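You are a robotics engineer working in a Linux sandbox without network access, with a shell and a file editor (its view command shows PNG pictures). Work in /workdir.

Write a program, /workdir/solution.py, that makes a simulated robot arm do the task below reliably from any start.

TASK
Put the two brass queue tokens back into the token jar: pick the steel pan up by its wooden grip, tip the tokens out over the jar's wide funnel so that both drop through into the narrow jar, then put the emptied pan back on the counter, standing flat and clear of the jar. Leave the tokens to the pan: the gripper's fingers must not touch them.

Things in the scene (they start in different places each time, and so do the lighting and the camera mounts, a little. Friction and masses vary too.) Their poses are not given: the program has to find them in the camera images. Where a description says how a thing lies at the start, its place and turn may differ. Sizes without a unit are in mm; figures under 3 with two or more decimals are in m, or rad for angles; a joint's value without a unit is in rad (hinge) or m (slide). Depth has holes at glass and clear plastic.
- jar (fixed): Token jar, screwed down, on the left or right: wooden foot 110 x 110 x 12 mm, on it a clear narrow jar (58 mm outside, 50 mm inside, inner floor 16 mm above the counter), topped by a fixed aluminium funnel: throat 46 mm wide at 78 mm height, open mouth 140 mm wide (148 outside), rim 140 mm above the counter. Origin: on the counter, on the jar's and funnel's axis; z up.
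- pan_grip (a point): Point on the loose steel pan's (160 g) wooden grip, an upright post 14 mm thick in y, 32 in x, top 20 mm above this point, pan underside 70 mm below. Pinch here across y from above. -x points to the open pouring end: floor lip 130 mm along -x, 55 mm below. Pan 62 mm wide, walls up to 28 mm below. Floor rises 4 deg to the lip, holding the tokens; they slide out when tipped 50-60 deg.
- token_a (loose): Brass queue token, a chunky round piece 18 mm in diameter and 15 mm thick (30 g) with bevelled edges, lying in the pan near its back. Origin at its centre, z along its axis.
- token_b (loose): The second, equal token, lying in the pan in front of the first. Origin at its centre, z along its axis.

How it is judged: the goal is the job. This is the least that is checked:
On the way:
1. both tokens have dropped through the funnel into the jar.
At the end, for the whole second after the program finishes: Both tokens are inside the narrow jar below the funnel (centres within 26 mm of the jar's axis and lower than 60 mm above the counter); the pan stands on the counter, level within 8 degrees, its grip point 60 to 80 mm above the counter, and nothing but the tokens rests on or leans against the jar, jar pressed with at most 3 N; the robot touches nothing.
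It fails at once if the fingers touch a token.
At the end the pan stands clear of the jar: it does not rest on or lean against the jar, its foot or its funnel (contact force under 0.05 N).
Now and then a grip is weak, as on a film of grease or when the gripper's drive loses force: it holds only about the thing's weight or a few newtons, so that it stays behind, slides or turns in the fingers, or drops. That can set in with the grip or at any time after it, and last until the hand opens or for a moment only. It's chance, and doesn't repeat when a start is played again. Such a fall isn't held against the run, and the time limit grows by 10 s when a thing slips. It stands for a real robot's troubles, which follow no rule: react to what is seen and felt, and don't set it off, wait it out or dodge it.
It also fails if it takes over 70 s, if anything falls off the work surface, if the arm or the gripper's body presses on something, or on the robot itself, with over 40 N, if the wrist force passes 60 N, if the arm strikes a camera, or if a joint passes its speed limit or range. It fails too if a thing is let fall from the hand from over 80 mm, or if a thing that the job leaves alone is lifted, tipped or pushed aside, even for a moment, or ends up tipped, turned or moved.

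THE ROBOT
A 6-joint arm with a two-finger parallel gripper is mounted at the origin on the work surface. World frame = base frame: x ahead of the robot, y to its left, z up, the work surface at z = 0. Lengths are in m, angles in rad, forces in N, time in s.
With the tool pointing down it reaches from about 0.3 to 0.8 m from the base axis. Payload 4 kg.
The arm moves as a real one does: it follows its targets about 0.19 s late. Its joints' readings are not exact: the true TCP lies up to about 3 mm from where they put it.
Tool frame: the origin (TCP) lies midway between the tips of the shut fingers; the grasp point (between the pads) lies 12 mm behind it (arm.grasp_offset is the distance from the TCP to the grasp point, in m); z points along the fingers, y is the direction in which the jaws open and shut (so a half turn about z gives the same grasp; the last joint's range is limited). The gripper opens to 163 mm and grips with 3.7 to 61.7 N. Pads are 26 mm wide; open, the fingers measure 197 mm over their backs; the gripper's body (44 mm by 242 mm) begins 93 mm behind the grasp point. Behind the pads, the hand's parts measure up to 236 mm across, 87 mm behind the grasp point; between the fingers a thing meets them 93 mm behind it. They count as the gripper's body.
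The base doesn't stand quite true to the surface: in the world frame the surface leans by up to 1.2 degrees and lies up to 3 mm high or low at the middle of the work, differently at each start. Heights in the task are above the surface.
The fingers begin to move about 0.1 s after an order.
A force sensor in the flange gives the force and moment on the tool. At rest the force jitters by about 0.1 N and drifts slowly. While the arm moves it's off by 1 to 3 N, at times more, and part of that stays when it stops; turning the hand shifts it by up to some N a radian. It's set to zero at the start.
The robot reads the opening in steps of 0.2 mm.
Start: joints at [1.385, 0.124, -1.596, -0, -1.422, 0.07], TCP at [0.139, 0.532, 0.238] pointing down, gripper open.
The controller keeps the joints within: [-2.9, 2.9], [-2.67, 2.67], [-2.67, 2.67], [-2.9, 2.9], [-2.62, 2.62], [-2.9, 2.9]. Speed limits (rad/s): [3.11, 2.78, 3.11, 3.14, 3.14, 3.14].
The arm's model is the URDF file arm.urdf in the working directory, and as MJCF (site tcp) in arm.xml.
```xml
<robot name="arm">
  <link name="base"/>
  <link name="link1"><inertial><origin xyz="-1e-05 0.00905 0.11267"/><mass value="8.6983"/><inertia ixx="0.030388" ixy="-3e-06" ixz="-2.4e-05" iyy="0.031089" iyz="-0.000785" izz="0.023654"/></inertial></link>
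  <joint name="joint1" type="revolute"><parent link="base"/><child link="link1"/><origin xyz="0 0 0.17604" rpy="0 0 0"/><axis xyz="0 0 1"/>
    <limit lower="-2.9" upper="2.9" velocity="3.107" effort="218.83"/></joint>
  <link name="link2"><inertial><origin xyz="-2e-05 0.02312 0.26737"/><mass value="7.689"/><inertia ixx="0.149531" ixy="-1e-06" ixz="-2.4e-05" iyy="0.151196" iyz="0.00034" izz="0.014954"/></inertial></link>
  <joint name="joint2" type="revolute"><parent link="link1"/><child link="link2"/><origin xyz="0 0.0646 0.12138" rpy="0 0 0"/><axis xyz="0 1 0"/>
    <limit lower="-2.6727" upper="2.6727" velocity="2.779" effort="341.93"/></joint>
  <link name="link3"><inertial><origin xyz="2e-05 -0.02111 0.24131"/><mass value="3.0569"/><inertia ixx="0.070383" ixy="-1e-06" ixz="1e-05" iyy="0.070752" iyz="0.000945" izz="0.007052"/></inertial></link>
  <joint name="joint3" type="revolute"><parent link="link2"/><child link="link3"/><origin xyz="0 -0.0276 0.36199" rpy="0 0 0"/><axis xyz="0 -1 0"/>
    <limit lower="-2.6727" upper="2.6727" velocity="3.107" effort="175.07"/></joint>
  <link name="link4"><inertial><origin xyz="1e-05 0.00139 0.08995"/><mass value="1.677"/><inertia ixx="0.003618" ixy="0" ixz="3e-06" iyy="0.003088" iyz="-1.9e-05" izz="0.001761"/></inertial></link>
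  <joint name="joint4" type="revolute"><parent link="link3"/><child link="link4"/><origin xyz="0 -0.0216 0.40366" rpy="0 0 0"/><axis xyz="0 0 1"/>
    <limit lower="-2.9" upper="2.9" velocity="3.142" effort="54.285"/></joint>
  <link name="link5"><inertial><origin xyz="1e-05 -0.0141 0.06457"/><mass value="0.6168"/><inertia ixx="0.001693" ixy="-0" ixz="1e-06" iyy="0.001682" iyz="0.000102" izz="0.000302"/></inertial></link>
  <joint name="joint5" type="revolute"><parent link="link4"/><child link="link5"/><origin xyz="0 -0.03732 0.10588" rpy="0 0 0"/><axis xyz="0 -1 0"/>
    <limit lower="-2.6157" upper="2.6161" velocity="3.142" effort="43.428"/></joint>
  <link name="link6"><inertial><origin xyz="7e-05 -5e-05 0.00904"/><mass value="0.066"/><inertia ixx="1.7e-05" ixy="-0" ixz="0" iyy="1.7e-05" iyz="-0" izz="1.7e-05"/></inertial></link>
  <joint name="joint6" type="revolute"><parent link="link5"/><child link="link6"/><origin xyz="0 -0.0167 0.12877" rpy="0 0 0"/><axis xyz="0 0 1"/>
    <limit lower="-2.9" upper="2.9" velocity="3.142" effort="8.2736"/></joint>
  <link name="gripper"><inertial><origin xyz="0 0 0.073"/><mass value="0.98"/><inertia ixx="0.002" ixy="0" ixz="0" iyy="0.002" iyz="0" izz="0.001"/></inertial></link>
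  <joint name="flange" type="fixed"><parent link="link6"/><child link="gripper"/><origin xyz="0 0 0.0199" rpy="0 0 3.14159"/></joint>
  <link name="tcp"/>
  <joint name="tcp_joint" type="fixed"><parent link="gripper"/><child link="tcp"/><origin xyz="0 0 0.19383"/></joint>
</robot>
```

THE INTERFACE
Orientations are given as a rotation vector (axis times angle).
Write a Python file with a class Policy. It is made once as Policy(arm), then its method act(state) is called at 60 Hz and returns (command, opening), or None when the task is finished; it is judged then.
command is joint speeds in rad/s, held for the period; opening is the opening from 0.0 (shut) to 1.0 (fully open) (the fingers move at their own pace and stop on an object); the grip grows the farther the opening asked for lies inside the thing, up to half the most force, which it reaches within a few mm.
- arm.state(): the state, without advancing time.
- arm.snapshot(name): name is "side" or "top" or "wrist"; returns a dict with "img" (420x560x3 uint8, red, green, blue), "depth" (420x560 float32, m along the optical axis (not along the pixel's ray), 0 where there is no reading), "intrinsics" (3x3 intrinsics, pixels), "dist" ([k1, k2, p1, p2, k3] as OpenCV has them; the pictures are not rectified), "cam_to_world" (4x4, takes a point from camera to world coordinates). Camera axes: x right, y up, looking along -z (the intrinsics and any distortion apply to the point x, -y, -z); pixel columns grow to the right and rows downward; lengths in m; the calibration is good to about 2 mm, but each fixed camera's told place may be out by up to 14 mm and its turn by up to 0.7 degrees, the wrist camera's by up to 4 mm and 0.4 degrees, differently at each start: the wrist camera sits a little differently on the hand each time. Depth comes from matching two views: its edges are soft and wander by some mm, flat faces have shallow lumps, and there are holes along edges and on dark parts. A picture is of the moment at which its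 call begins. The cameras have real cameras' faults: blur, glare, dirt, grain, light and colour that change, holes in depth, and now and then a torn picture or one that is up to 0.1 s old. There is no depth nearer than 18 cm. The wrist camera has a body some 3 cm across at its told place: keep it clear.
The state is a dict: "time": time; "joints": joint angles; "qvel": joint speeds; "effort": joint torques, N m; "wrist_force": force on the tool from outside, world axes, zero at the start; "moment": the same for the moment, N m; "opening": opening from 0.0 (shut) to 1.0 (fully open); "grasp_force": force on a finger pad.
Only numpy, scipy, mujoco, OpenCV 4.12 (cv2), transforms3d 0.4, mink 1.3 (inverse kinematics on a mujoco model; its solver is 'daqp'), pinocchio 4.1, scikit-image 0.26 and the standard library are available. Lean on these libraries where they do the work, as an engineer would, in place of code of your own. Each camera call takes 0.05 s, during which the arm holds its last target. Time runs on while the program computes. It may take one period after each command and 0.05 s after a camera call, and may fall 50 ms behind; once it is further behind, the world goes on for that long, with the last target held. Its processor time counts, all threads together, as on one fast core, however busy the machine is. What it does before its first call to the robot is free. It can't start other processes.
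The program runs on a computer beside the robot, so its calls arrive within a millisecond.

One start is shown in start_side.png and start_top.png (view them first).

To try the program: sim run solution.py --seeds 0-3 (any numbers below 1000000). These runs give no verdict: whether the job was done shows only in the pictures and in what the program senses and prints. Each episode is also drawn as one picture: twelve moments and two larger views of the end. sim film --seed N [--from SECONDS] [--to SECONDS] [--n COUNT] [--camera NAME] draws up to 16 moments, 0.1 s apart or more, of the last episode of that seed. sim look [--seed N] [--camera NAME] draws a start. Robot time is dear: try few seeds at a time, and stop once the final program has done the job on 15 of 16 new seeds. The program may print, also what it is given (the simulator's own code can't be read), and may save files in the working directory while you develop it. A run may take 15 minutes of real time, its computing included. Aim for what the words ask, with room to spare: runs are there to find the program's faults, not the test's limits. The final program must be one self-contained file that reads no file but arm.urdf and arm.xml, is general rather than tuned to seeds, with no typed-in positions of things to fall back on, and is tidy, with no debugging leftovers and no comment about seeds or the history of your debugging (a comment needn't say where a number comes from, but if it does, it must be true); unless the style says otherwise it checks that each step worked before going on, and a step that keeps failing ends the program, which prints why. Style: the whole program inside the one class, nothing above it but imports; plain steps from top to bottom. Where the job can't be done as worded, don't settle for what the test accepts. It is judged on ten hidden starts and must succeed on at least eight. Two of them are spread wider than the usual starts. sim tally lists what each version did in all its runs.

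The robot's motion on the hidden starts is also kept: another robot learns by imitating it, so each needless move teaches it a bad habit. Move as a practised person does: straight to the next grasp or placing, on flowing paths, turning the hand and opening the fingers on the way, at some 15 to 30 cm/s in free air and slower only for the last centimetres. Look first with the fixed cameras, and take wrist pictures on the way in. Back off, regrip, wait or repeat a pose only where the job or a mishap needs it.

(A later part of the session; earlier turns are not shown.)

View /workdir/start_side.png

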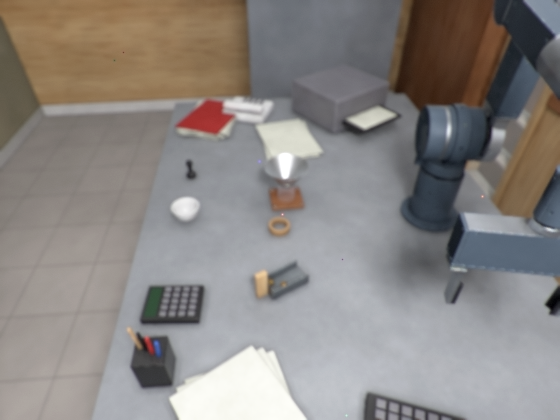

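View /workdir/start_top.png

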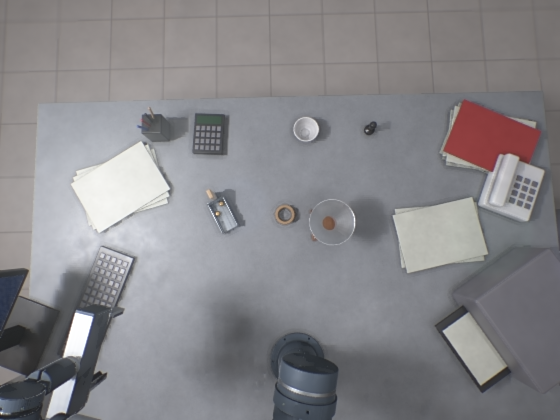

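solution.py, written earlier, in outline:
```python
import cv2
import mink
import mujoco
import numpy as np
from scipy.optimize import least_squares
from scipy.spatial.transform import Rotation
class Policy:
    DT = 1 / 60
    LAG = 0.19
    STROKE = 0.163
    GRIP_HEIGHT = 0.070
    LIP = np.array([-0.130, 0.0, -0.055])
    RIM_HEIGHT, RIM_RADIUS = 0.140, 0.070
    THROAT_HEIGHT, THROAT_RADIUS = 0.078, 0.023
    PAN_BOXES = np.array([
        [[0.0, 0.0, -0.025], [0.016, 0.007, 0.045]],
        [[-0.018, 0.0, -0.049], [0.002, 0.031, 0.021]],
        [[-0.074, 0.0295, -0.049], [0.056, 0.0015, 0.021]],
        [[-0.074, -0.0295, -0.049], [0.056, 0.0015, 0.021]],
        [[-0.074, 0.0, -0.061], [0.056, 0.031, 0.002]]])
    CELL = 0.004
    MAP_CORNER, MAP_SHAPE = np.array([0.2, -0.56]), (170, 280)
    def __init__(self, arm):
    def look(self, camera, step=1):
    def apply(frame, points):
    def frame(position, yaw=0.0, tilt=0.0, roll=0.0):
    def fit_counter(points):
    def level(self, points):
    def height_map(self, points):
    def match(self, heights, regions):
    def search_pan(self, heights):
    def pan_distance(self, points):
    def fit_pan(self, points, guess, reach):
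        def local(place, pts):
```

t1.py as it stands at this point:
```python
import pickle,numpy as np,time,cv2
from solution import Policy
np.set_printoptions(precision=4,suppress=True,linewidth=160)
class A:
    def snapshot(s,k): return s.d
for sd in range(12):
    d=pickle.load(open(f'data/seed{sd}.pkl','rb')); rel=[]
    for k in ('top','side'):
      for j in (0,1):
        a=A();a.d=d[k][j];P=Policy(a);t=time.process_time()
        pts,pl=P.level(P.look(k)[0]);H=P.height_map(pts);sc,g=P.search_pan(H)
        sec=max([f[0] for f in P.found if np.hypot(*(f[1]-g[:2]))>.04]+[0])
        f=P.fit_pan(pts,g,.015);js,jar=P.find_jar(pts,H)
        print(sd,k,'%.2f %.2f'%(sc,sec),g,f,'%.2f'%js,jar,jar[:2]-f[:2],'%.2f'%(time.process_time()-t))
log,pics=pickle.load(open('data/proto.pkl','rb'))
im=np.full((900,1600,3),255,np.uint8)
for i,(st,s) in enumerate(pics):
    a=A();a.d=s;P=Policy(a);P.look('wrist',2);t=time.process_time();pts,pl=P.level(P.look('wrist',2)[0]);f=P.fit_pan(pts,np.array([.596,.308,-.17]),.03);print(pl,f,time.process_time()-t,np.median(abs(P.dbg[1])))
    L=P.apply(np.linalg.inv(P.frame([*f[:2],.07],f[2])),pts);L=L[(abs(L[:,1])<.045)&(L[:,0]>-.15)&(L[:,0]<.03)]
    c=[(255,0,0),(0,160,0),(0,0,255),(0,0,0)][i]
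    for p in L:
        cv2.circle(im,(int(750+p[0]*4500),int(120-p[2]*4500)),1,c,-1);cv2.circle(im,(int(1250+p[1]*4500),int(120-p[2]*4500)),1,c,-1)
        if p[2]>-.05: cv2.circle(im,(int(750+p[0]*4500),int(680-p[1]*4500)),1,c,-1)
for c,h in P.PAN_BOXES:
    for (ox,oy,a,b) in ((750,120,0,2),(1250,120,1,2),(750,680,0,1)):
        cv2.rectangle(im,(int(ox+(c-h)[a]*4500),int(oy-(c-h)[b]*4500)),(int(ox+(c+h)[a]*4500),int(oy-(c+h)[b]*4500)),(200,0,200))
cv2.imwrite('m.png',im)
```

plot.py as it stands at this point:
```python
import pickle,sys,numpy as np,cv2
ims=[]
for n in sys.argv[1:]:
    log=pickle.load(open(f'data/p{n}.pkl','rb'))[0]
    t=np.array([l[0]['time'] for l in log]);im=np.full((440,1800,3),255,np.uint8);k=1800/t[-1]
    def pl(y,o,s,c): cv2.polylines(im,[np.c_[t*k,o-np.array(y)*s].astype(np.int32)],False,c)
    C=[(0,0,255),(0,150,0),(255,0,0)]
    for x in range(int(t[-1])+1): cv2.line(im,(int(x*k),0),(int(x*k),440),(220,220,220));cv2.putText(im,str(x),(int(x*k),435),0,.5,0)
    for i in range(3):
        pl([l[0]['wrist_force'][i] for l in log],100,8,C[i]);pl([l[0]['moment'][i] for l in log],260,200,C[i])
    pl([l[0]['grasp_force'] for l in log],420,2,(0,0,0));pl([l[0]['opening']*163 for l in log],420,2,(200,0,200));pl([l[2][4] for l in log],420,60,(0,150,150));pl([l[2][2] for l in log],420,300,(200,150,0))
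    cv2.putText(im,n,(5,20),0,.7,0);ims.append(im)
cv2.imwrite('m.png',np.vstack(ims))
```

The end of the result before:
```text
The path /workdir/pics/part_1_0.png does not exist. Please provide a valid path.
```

```bash
cd /workdir; cat > solution.py <<'E'
import cv2
import mink
import mujoco
import numpy as np
from scipy import fft
from scipy.optimize import least_squares
from scipy.spatial.transform import Rotation


class Policy:
    """Tips the tokens from the pan into the jar and puts the pan back where it stood.

    A place is (x, y, yaw) of the pan's grip point on the counter. A pose is (x, y, z, yaw, tilt):
    the grip point of a level pan in the hand, then tipped about its lip. Steps are generators
    that yield once a control period; moves overlap in time, so that the path flows.
    """

    DT, LAG = 1 / 60, 0.19
    SPEED, TURN_SPEED = 0.2, 0.9                # means over a move; the peaks are 1.5 times these
    JOINT_SPEED = 2.3
    STROKE, READY_OPENING = 0.163, 0.4
    CONTACT_FORCE = 8.0
    TRIES = 4

    GRIP_HEIGHT, POST_THICKNESS = 0.070, 0.014
    LIP = np.array([-0.130, 0.0, -0.055])
    PAN_BOXES = np.array([                      # centre and half size, about the grip point
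        [[0.0, 0.0, -0.025], [0.016, 0.007, 0.045]],            # post
        [[-0.0175, 0.0, -0.049], [0.0015, 0.031, 0.021]],       # back wall
        [[-0.074, 0.0295, -0.052], [0.056, 0.0015, 0.018]],     # side walls
        [[-0.074, -0.0295, -0.052], [0.056, 0.0015, 0.018]],
        [[-0.074, 0.0, -0.060], [0.056, 0.031, 0.003]]])        # floor
    RIM_HEIGHT, RIM_RADIUS = 0.140, 0.070
    THROAT_HEIGHT, THROAT_RADIUS = 0.078, 0.023

    VIEW_BACK, VIEW_HEIGHT = 0.06, 0.21         # from here the fingers do not hide the pan
    CARRY_HEIGHT, POUR_HEIGHT = 0.255, 0.207
    POUR_TILT = np.radians(65)
    POUR_TURN = np.radians(57)                  # pouring across the radius leaves the wrist room
    POUR_THROW = 0.030                          # the lip stays this far short of the jar's axis

    CELL, MAP_CORNER, MAP_SHAPE = 0.004, np.array([0.2, -0.576]), (180, 288)

    def __init__(self, arm):
        self.pan_patterns = {yaw: self.pan_pattern(yaw) for yaw in np.radians(np.arange(-180, 180, 10))}
        self.rays = {}
        self.random = np.random.default_rng(0)
        self.model = mujoco.MjModel.from_xml_path("arm.xml")
        self.target = mink.Configuration(self.model)
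        self.task = mink.FrameTask("tcp", "site", position_cost=1.0, orientation_cost=0.3)
        self.limits = [mink.ConfigurationLimit(self.model, min_distance_from_limits=0.05),
                       mink.VelocityLimit(self.model, {f"joint{i}": self.JOINT_SPEED for i in range(1, 7)})]

        self.arm = arm
        self.state = arm.state()
        self.target.update(self.state["joints"])
        self.tcp_in_hand = self.frame([0, 0, -arm.grasp_offset], roll=np.pi)
        hand = self.target.get_transform_frame_to_world("tcp", "site").as_matrix() @ np.linalg.inv(self.tcp_in_hand)
        self.camera_in_hand = np.linalg.inv(hand) @ arm.snapshot("wrist")["cam_to_world"]
        self.goal = np.r_[hand[:3, 3], np.arctan2(hand[1, 0], hand[0, 0]), 0.0]
        self.moves, self.clock, self.opening = [], 0.0, 1.0
        self.steps = self.job()

    def act(self, state):
        self.state = state
        if next(self.steps, "finished") == "finished":
            return None
        self.clock += self.DT
        self.task.set_target(mink.SE3.from_matrix(self.hand_frame(self.pose_at(self.clock)) @ self.tcp_in_hand))
        speeds = mink.solve_ik(self.target, [self.task], self.DT, "daqp", damping=1e-5, limits=self.limits)
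        self.target.integrate_inplace(speeds, self.DT)
        return speeds, self.opening

    # ---------------------------------------------------------------- the job

    def job(self):
        if not self.survey():
            print("Stopped: the fixed cameras do not show both the pan and the jar.")
            return
        for attempt in range(self.TRIES + 1):
            if not (yield from self.view_pan(first=attempt == 0)):
                print("Stopped: the pan is not to be found standing on the counter.")
                break
            if attempt > 0 and not self.tokens_in_pan:
                print("Finished: the pan is empty and stands on the counter.")
                break
            if attempt == self.TRIES:
                print(f"Stopped: tokens are still in the pan after {self.TRIES} tries.")
                break
            if (yield from self.grasp()):
                if (yield from self.carry()):
                    yield from self.pour()
                yield from self.put_down()
            yield from self.let_go()
        yield from self.settle()

    def survey(self):
        """Finds the pan and the jar with a fixed camera."""
        best = 0.2
        for camera in ("top", "side", "top"):
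            points, plane = self.level(self.look(camera)[0])
            heights = self.height_map(points)
            pan_score, pan = self.search_pan(points, heights)
            jar_score, jar = self.search_jar(points, heights)
            if min(pan_score, jar_score) > best:
                best, self.pan, self.jar, self.plane = min(pan_score, jar_score), pan, jar, plane
            if best > 0.45:
                break
        self.surveyed = best > 0.2 and self.pan
        return best > 0.2

    def view_pan(self, first):
        """Brings the wrist camera over the pan and measures it there."""
        self.opening = self.READY_OPENING
        view = self.pose(self.pan, self.VIEW_HEIGHT, -self.VIEW_BACK)
        if first:
            yield from self.move(view, part=0.85)
            yield from self.move(self.pose(self.pan, 0.125), 0.9, part=0.45)
        else:
            yield from self.move(view, part=0.9)
        if self.measure_pan(0.04):
            return True
        for camera in ("wrist", "top", "side", "top"):
            yield from self.move(view)
            yield from self.settle()
            points = self.level(self.look(camera)[0])[0]
            score, place = self.search_pan(points, self.height_map(points))
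            if score > 0.25:
                self.pan = place
                view = self.pose(place, self.VIEW_HEIGHT, -self.VIEW_BACK)
                yield from self.move(view)
                if self.measure_pan(0.04):
                    return True
        return False

    def grasp(self):
        """Comes down over the post, with a last look on the way, and pinches it."""
        yield from self.move(self.pose(self.pan, 0.125), max(0.45, self.time_to(self.pose(self.pan, 0.125))), part=0.65)
        yield from self.move(self.pose(self.pan, self.GRIP_HEIGHT), 0.9, part=0.4)
        points = self.level(self.look("wrist")[0])[0]
        place = self.fit_pan(points, self.pan, 0.02)
        if place is not None:
            self.pan = np.r_[place[:2], (place[2] + self.pan[2]) / 2]
        if self.surveyed is not False:
            # The fixed camera is out by as much at the jar as at the pan.
            self.jar, self.surveyed = self.jar + self.pan[:2] - self.surveyed[:2], False
        yield from self.move(self.pose(self.pan, self.GRIP_HEIGHT), 0.45, part=0)
        if (yield from self.until_contact(0.5)):
            print("The fingers met something on the way to the grip.")
            return False
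        self.opening = 0.0
        for _ in range(round(1.0 / self.DT)):
            yield
            if self.state["grasp_force"] > 15:
                break
        if not self.pinching():
            print("The fingers did not close on the post.")
        return self.pinching()

    def carry(self):
        """Lifts the pan and brings its lip over the funnel. False if it slips."""
        bearing = np.arctan2(self.jar[1], self.jar[0])
        side = np.sign(np.arctan2(self.pan[1], self.pan[0]) - bearing)
        self.pour_place = np.r_[self.jar, bearing + side * self.POUR_TURN]
        over = self.pour_pose(self.CARRY_HEIGHT, 0.0)
        yield from self.move(self.pose(self.pan, self.CARRY_HEIGHT), 1.2, part=0)
        if not (yield from self.hold(0.52)):
            return False
        seconds = max(1.4, self.time_to(over))
        yield from self.move(over, seconds, part=0)
        return (yield from self.hold(seconds - 0.3))

    def pour(self):
        """Tips the pan about its lip, slowly while the tokens slide, for as long as the grip holds."""
        yield from self.move(self.pour_pose(self.POUR_HEIGHT, 0.3), 0.9, part=0.5)
        yield from self.move(self.pour_pose(self.POUR_HEIGHT, self.POUR_TILT), 1.9, part=0)
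        for seconds in (0.6, 0.5, 1.0):
            if not (yield from self.hold(seconds)):
                return

    def put_down(self):
        """Levels the pan, takes it back to where it stood and lowers it onto the counter."""
        if not self.pinching():
            return
        if self.goal[2] - self.counter(self.goal) > 0.16:
            height = self.CARRY_HEIGHT + (0.045 if self.slipped else 0.0)
            clear = np.r_[self.goal[:2], self.counter(self.goal) + height, self.goal[3], 0.0]
            yield from self.move(clear, max(0.6, self.goal[4] / 0.85), part=0.5)
            back = self.pose(self.pan, height)
            seconds = max(1.4, self.time_to(back))
            yield from self.move(back, seconds, part=0)
            if not (yield from self.hold(seconds - 0.55, look=False)) and not self.pinching():
                return
            yield from self.move(self.pose(self.pan, 0.11), 1.0, part=0.8)
        slip = self.measure_slip()
        if not self.pinching():
            return
        shift, turn = (np.zeros(3), 0.0) if slip is None else slip
        # Lean the hand against the pan's turn in the fingers, and aim the pan's own grip point.
        tilt = np.clip(-turn, -0.25, 0.5) if abs(turn) > 0.06 and self.goal[2] > 0.1 else 0.0
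        down = np.r_[self.pose(self.pan, self.GRIP_HEIGHT)[:4], tilt]
        down[:3] += down[:3] - self.apply(self.hand_frame(down), shift)
        seconds = max(0.9, 2 * self.time_to(down))
        yield from self.move(down, seconds, part=0)
        yield from self.until_contact(seconds + self.LAG)

    def let_go(self):
        """Opens the fingers and starts upward, clear of the post."""
        self.opening = self.READY_OPENING
        yield from self.wait(0.25)
        hand = self.hand_frame(self.goal)[:3, 3]
        if hand[2] - self.counter(hand) < 0.14:
            yield from self.move(np.r_[hand[:2], self.counter(hand) + 0.15, self.goal[3], 0.0], 0.7, part=0.55)

    # ---------------------------------------------------------------- feeling

    def pinching(self):
        return abs(self.state["opening"] * self.STROKE - self.POST_THICKNESS) < 0.004

    def hold(self, seconds, look=True):
        """Lets the moves run, then looks at the grip. Halts and gives False if the pan has slipped."""
        self.slipped = False
        for _ in range(round(seconds / self.DT)):
            yield
            if not self.pinching():
                print("The pan has left the fingers.")
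                self.halt()
                return False
        if look:
            slip = self.measure_slip()
            if not self.firm(slip):
                slip = self.measure_slip()
            if not self.firm(slip):
                print("The pan has slipped in the fingers.")
                self.slipped = True
                self.halt()
        return not self.slipped

    @staticmethod
    def firm(slip):
        return slip is not None and np.hypot(slip[0][0], slip[0][2]) < 0.008 and abs(slip[1]) < 0.12

    def until_contact(self, seconds):
        """Lets the moves run. Stays where the arm is and gives True if it presses on something."""
        rest = self.state["wrist_force"][2]
        for _ in range(round(seconds / self.DT)):
            yield
            if self.state["wrist_force"][2] - rest > self.CONTACT_FORCE:
                here = self.pose_at(self.clock - self.LAG)
                self.halt()
                yield from self.move(here, 0.15)
                return True
        return False

    # ---------------------------------------------------------------- moving

    def move(self, pose, seconds=None, part=1.0):
        """Adds a smooth move to those under way and waits for the given part of it."""
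        seconds = seconds or max(0.5, self.time_to(pose))
        self.moves = [m for m in self.moves if m[0] + m[1] > self.clock - self.LAG]
        self.moves.append((self.clock, seconds, pose - self.goal))
        self.goal = pose
        yield from self.wait(seconds * part)

    def halt(self):
        self.goal, self.moves = self.pose_at(self.clock), []

    def wait(self, seconds):
        for _ in range(round(seconds / self.DT)):
            yield

    def settle(self):
        yield from self.wait(max([start + seconds - self.clock for start, seconds, _ in self.moves] + [0]) + self.LAG)

    def time_to(self, pose):
        step = pose - self.goal
        return max(np.linalg.norm(step[:3]) / self.SPEED, abs(step[3:]).max() / self.TURN_SPEED)

    def pose_at(self, time):
        pose = self.goal.copy()
        for start, seconds, step in self.moves:
            u = min(max((time - start) / seconds, 0.0), 1.0)
            pose -= step * (1 - 3 * u ** 2 + 2 * u ** 3)
        return pose

    def pose(self, place, height, ahead=0.0):
        x, y, yaw = place
        return np.array([x + ahead * np.cos(yaw), y + ahead * np.sin(yaw), self.counter(place) + height, yaw, 0.0])

    def pour_pose(self, height, tilt):
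        return np.r_[self.pose(self.pour_place, height, self.POUR_THROW - self.LIP[0])[:4], tilt]

    def counter(self, point):
        return self.plane @ [point[0], point[1], 1.0]

    def hand_frame(self, pose):
        return self.frame(pose[:3], pose[3]) @ self.frame(self.LIP, tilt=pose[4]) @ self.frame(-self.LIP)

    @staticmethod
    def frame(position, yaw=0.0, tilt=0.0, roll=0.0):
        frame = np.eye(4)
        frame[:3, :3] = Rotation.from_euler("ZYX", [yaw, -tilt, roll]).as_matrix()
        frame[:3, 3] = position
        return frame

    @staticmethod
    def apply(frame, points):
        return points @ frame[:3, :3].T + frame[:3, 3]

    @staticmethod
    def unapply(frame, points):
        return (points - frame[:3, 3]) @ frame[:3, :3]

    # ---------------------------------------------------------------- seeing

    def look(self, camera):
        """Takes a picture; gives its depth readings as world points, and the picture."""
        shot = self.arm.snapshot(camera)
        step = 2 if camera == "wrist" else 1
        depth = shot["depth"][::step, ::step]
        if camera not in self.rays:
            rows, columns = np.indices(depth.shape, dtype=np.float32) * step
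            flat = cv2.undistortPoints(np.stack([columns, rows], -1).reshape(-1, 1, 2),
                                       shot["intrinsics"], np.asarray(shot["dist"]))[:, 0]
            self.rays[camera] = np.c_[flat[:, 0], -flat[:, 1], -np.ones(len(flat))]
        valid = depth.ravel() > 0
        return self.apply(shot["cam_to_world"], self.rays[camera][valid] * depth.ravel()[valid, None]), shot

    def level(self, points):
        """Fits the counter's plane; gives the points with z as height above it, and the plane."""
        low = points[(abs(points[:, 2]) < 0.05) & (abs(points[:, 0] - 0.5) < 0.35) & (abs(points[:, 1]) < 0.55)]
        low = low[::len(low) // 2000 + 1]
        if len(low) < 100:
            return np.empty((0, 3)), np.zeros(3)
        rows = np.c_[low[:, :2], np.ones(len(low))]
        triples = self.random.integers(len(low), size=(80, 3))
        planes = (np.linalg.pinv(rows[triples]) @ low[triples, 2:])[:, :, 0]
        plane = planes[(abs(rows @ planes.T - low[:, 2:]) < 0.003).sum(0).argmax()]
        for _ in range(3):
            on = abs(rows @ plane - low[:, 2]) < 0.004
            plane = np.linalg.lstsq(rows[on], low[on, 2], rcond=None)[0]
        return np.c_[points[:, :2], points[:, 2] - points[:, :2] @ plane[:2] - plane[2]], plane

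    def height_map(self, points):
        cells = np.rint((points[:, :2] - self.MAP_CORNER) / self.CELL).astype(int)
        keep = (cells >= 0).all(1) & (cells < self.MAP_SHAPE).all(1) & (points[:, 2] < 0.17)
        heights = np.full(self.MAP_SHAPE, np.nan)
        np.fmax.at(heights, tuple(cells[keep].T), points[keep, 2])
        return heights

    def map_offsets(self):
        return np.meshgrid(*[fft.fftfreq(n, 1 / n) * self.CELL for n in self.MAP_SHAPE], indexing="ij")

    @staticmethod
    def pattern(*regions):
        return np.array([fft.rfft2(np.float32(region / region.sum())).conj() for region in regions])

    def pan_pattern(self, yaw):
        dx, dy = self.map_offsets()
        x, y = dx * np.cos(yaw) + dy * np.sin(yaw), abs(dy * np.cos(yaw) - dx * np.sin(yaw))
        post = (abs(x) < 0.014) & (y < 0.006)
        tray = (x > -0.128) & (x < -0.024) & (y < 0.031)
        around = (x > -0.145) & (x < 0.01) & (y < 0.05) & ((y > 0.038) | (x < -0.136))
        return self.pattern(post, tray, around)

    def search(self, heights, bands, patterns):
        """Finds where a pattern's regions best lie in their height bands: score (0 to 1), x, y, key."""
        votes = fft.rfft2(np.float32([np.where(np.isnan(heights), 0.4, (heights > low) & (heights < high))
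                                      for low, high in bands]))
        found = []
        for key, pattern in patterns.items():
            scores = fft.irfft2(votes * pattern, self.MAP_SHAPE).prod(0)
            cell = np.unravel_index(scores.argmax(), self.MAP_SHAPE)
            found.append((scores[cell], *(self.MAP_CORNER + self.CELL * np.array(cell)), key))
        return max(found)

    def search_pan(self, points, heights):
        score, *guess = self.search(heights, [(0.055, 0.105), (0.007, 0.05), (-0.02, 0.01)], self.pan_patterns)
        place = self.fit_pan(points, np.array(guess), 0.015)
        return (0.0, None) if place is None else (score, place)

    def search_jar(self, points, heights):
        r = np.hypot(*self.map_offsets())
        rings = self.pattern((r > 0.026) & (r < 0.04), (r > 0.05) & (r < 0.068), (r > 0.082) & (r < 0.095))
        score, *guess, _ = self.search(heights, [(0.065, 0.115), (0.105, 0.155), (-0.02, 0.09)], {0: rings})
        r = np.linalg.norm(points[:, :2] - guess, axis=1)
        wall = points[(r > 0.03) & (r < 0.064) & (points[:, 2] > 0.07) & (points[:, 2] < 0.16)]
        if len(wall) < 50:
            return 0.0, None
        slope = (self.RIM_HEIGHT - self.THROAT_HEIGHT) / (self.RIM_RADIUS - self.THROAT_RADIUS)
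        cone = least_squares(lambda c: c[2] + slope * np.linalg.norm(wall[:, :2] - c[:2], axis=1) - wall[:, 2],
                             [*guess, self.RIM_HEIGHT - slope * self.RIM_RADIUS], loss="soft_l1", f_scale=0.003)
        return score, cone.x[:2]

    def pan_distance(self, points):
        """Signed distance to the pan's surface of points given in the pan's frame."""
        out = abs(points[..., None, :] - self.PAN_BOXES[:, 0]) - self.PAN_BOXES[:, 1]
        return (np.linalg.norm(np.maximum(out, 0), axis=-1) + np.minimum(out.max(-1), 0)).min(-1)

    def fit_pan(self, points, place, reach):
        """Fits the standing pan to levelled points, from a guess that is out by at most reach."""
        def distance(at, some):
            return self.pan_distance(self.unapply(self.frame([*at[:2], self.GRIP_HEIGHT], at[2]), some))

        points = points[(points[:, 2] > 0.018) & (points[:, 2] < 0.1) & (abs(points[:, :2] - place[:2]).max(1) < 0.18)]
        points = points[::len(points) // 2000 + 1]
        for band in (reach, 0.008):
            near = points[distance(place, points) < band]
            near = near[::len(near) // 300 + 1]
            if len(near) < 30:
                return None
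            fit = least_squares(distance, place, args=(near,), loss="soft_l1", f_scale=0.002,
                                x_scale=[1, 1, 15], ftol=1e-3, max_nfev=12)
            place = fit.x
        return place if np.median(abs(fit.fun)) < 0.003 else None

    def measure_pan(self, reach):
        """Updates the pan's place, the counter and whether tokens lie in the pan from a wrist picture."""
        points, shot = self.look("wrist")
        points, plane = self.level(points)
        place = self.fit_pan(points, self.pan, reach)
        if place is None:
            return False
        self.pan, self.plane = place, plane
        self.tokens_in_pan = self.brass_share(shot) > 0.015
        return True

    def brass_share(self, shot):
        """The share of the pan's floor that looks like brass."""
        def outline(corners):
            world = self.apply(self.frame(self.pose(self.pan, self.GRIP_HEIGHT)[:3], self.pan[2]), corners)
            pixels = cv2.projectPoints(self.unapply(shot["cam_to_world"], world) * [1, -1, -1], np.zeros(3), np.zeros(3),
                                       shot["intrinsics"], np.asarray(shot["dist"]))[0]
            return cv2.convexHull(np.int32(pixels))

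        signs = np.indices((2, 2, 2)).reshape(3, -1).T * 2 - 1
        floor = np.zeros(shot["img"].shape[:2], np.uint8)
        cv2.fillConvexPoly(floor, outline([-0.074, 0, -0.052] + signs * [0.054, 0.027, 0.004]), 1)
        cv2.fillConvexPoly(floor, outline(self.PAN_BOXES[0, 0] + signs * (self.PAN_BOXES[0, 1] + 0.004)), 0)
        colours = np.float32(cv2.medianBlur(shot["img"], 3)[floor > 0])
        if len(colours) == 0:
            return 0.0
        warmth = (colours[:, 0] - colours[:, 2]) / (colours[:, 0] + colours[:, 2] + 20)
        return np.mean(warmth - np.median(warmth) > 0.18)

    def measure_slip(self):
        """How the pan has shifted and turned in the fingers, or None if it is out of sight."""
        def distance(slip, some):
            return self.pan_distance(self.unapply(self.frame(slip[:3], tilt=slip[3]), some))

        points, shot = self.look("wrist")
        points = points[points[:, 2] - points[:, :2] @ self.plane[:2] - self.plane[2] > 0.008]
        points = points[(np.linalg.norm(points[:, :2] - self.jar, axis=1) > 0.09) | (points[:, 2] > self.counter(self.jar) + 0.15)]
        points = self.apply(self.camera_in_hand @ np.linalg.inv(shot["cam_to_world"]), points)
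        fingers = (abs(points[:, 0]) < 0.02) & (points[:, 2] > -0.02)
        points = points[(abs(points[:, 1]) < 0.038) & (np.linalg.norm(points, axis=1) < 0.14) & ~fingers]
        points = points[::len(points) // 200 + 1]
        if len(points) < 30:
            return None
        guesses = [np.array([0, 0, -drop, turn]) for drop in (0, 0.012, 0.024) for turn in np.arange(-0.45, 1.0, 0.15)]
        guess = min(guesses, key=lambda g: np.minimum(abs(distance(g, points)), 0.008).mean() - 0.02 * g[2])
        fit = least_squares(lambda s: np.r_[distance(s, points), 0.5 * s[:3]], guess, loss="cauchy", f_scale=0.002,
                            x_scale=[1, 1, 1, 15], ftol=1e-3, max_nfev=15)
        return (fit.x[:3] * [1, 0, 1], fit.x[3]) if np.median(abs(fit.fun)) < 0.003 else None
E
cat > t2.py <<'E'
import pickle,numpy as np,time,cv2
from solution import Policy
np.set_printoptions(precision=4,suppress=True,linewidth=160)
class A:
    grasp_offset=.0115
    def snapshot(s,k): return s.o or s.d[k][0]
    def state(s): return s.d['state']
def mk(sd):
    a=A();a.o=None;a.d=pickle.load(open(f'data/seed{sd}.pkl','rb'));return a,Policy(a)
if __name__=='__main__':
  for sd in range(12):
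    a,P=mk(sd);t=time.process_time();print(sd,P.survey(),P.pan,P.jar,P.plane,round(time.process_time()-t,3))
  for sd,n in enumerate('70fe 052f a9e2 467b'.split()):
    a,P=mk(sd);P.survey()
    for k,st,d in pickle.load(open(f'data/p{n}.pkl','rb'))[1]:
        a.o=d['wrist'];t=time.process_time()
        if k in('see','end'): r=(P.measure_pan(.04),P.pan,P.plane,P.brass_share(a.o))
        else: r=P.measure_slip()
        print(sd,k,r,round(time.process_time()-t,3))
E
OMP_NUM_THREADS=1 OPENBLAS_NUM_THREADS=1 python t2.py
```

```text
0 True [ 0.5958  0.3121 -0.075 ] [ 0.5695 -0.1607] [-0.0047  0.0113  0.0074] 0.358
1 True [ 0.5615 -0.1023  0.3712] [0.5615 0.2543] [-0.0203  0.007  -0.0004] 0.323
2 True [ 0.5787  0.1708 -0.4526] [ 0.6063 -0.1038] [0.0113 0.0153 0.    ] 0.353
3 True [ 0.5444 -0.2664  0.2042] [0.5626 0.1121] [ 0.0144 -0.0006 -0.0027] 0.335
4 True [ 0.6045  0.1428 -0.4441] [ 0.6279 -0.2931] [-0.0144 -0.0018 -0.0024] 0.351
5 True [ 0.4622 -0.1471 -0.2425] [0.5141 0.2807] [-0.0024  0.0194 -0.0065] 0.348
6 True [ 0.6776  0.1467 -0.0265] [ 0.5862 -0.2493] [-0.0126 -0.0031  0.0085] 0.231
7 True [ 0.4529 -0.2369 -0.6833] [0.6502 0.1542] [ 0.0151  0.0184 -0.0075] 0.289
8 True [0.5244 0.3138 0.6256] [ 0.4978 -0.116 ] [-0.0085 -0.0004  0.0109] 0.297
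9 True [ 0.567  -0.1292  0.5085] [0.5201 0.305 ] [-0.0129 -0.0094  0.0062] 0.286
10 True [ 0.5243  0.0841 -0.6439] [ 0.5331 -0.2033] [-0.0171  0.0161  0.0061] 0.278
11 True [ 0.4862  0.1216 -0.5007] [ 0.4328 -0.0807] [ 0.0026 -0.0076 -0.0017] 0.325
0 see (True, array([ 0.5823,  0.3056, -0.0861]), array([-0.0006,  0.0162,  0.0024]), np.float64(0.03315581515203573)) 0.06
0 see (True, array([ 0.5826,  0.3055, -0.0876]), array([-0.0006,  0.0158,  0.0025]), np.float64(0.021547209337124045)) 0.04
0 shut (array([-0., -0., -0.]), np.float64(-1.4644074456362212e-16)) 0.022
0 lift (array([-0., -0., -0.]), np.float64(-1.5473063010986958e-16)) 0.029
0 carry (array([-0., -0., -0.]), np.float64(-1.5953708931664804e-16)) 0.021
0 t40 (array([-0., -0., -0.]), np.float64(-1.625133121140585e-16)) 0.022
0 t75 (array([-0., -0., -0.]), np.float64(-1.5780457911687866e-16)) 0.024
0 back (array([-0., -0., -0.]), np.float64(-1.5464936690419498e-16)) 0.026
0 down (array([-0., -0., -0.]), np.float64(-1.5311879766558233e-16)) 0.022
0 end (True, array([ 0.582 ,  0.3045, -0.0858]), array([-0.0005,  0.016 ,  0.0024]), np.float64(0.0)) 0.045
1 see (True, array([ 0.5664, -0.1225,  0.3465]), array([-0.0196, -0.0016,  0.0106]), np.float64(0.08294930875576037)) 0.065
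1 see (True, array([ 0.5667, -0.1213,  0.3565]), array([-0.0195, -0.0013,  0.0108]), np.float64(0.049042367962855486)) 0.037
1 shut (array([-0.,  0., -0.]), np.float64(-1.604841587035164e-16)) 0.021
1 lift (array([-0.,  0., -0.]), np.float64(-1.5308251576888725e-16)) 0.014
1 carry (array([-0.,  0., -0.]), np.float64(-1.517492407765399e-16)) 0.017
1 t40 (array([-0.,  0., -0.]), np.float64(-1.6304926248807675e-16)) 0.02
1 t75 (array([-0.,  0.,  0.]), np.float64(-1.7096329067866721e-16)) 0.025
1 back (array([-0.,  0., -0.]), np.float64(-1.6884413674037112e-16)) 0.021
1 down (array([-0.,  0.,  0.]), np.float64(-1.6644949135064052e-16)) 0.021
1 end (True, array([ 0.5658, -0.1205,  0.3598]), array([-0.0198, -0.0015,  0.0108]), np.float64(0.0)) 0.044
2 see (True, array([ 0.5629,  0.1644, -0.4552]), array([ 0.0029,  0.0101, -0.0037]), np.float64(0.0691384560272255)) 0.057
2 see (True, array([ 0.5634,  0.1648, -0.4781]), array([ 0.0033,  0.0097, -0.0037]), np.float64(0.03949100482667837)) 0.054
2 shut (array([-0., -0., -0.]), np.float64(-1.5264295682241938e-16)) 0.02
2 lift (array([-0., -0., -0.]), np.float64(-1.63757093183968e-16)) 0.022
2 carry (array([-0., -0., -0.]), np.float64(-1.65408945783001e-16)) 0.021
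2 t40 (array([-0., -0., -0.]), np.float64(-1.631933829240069e-16)) 0.02
2 t75 (array([-0., -0., -0.]), np.float64(-1.528259656083123e-16)) 0.022
2 back (array([-0., -0., -0.]), np.float64(-1.5463574651413988e-16)) 0.022
2 down (array([-0., -0., -0.]), np.float64(-1.531000263860769e-16)) 0.022
2 end (True, array([ 0.5631,  0.1633, -0.4837]), array([ 0.0028,  0.01  , -0.0037]), np.float64(0.0)) 0.041
3 see (True, array([ 0.5417, -0.2619,  0.16  ]), array([ 0.016 ,  0.0065, -0.0086]), np.float64(0.08398905234348272)) 0.057
3 see (True, array([ 0.5421, -0.2614,  0.161 ]), array([ 0.0159,  0.0073, -0.0082]), np.float64(0.048431801604668125)) 0.043
3 shut (array([-0.,  0., -0.]), np.float64(-1.6118384213144383e-16)) 0.022
3 lift (array([-0.,  0., -0.]), np.float64(-1.584596626250516e-16)) 0.023
3 carry (array([-0.,  0., -0.]), np.float64(-1.5686234150242304e-16)) 0.021
3 t40 (array([-0.,  0., -0.]), np.float64(-1.5998739209945934e-16)) 0.022
3 t75 (array([-0.,  0., -0.]), np.float64(-1.573939059060011e-16)) 0.022
3 back (array([-0.,  0., -0.]), np.float64(-1.5810643592701561e-16)) 0.022
3 down (array([-0.,  0., -0.]), np.float64(-1.6650501137873197e-16)) 0.023
3 end (True, array([ 0.542 , -0.2633,  0.1574]), array([ 0.0161,  0.0072, -0.0084]), np.float64(0.0)) 0.044
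```

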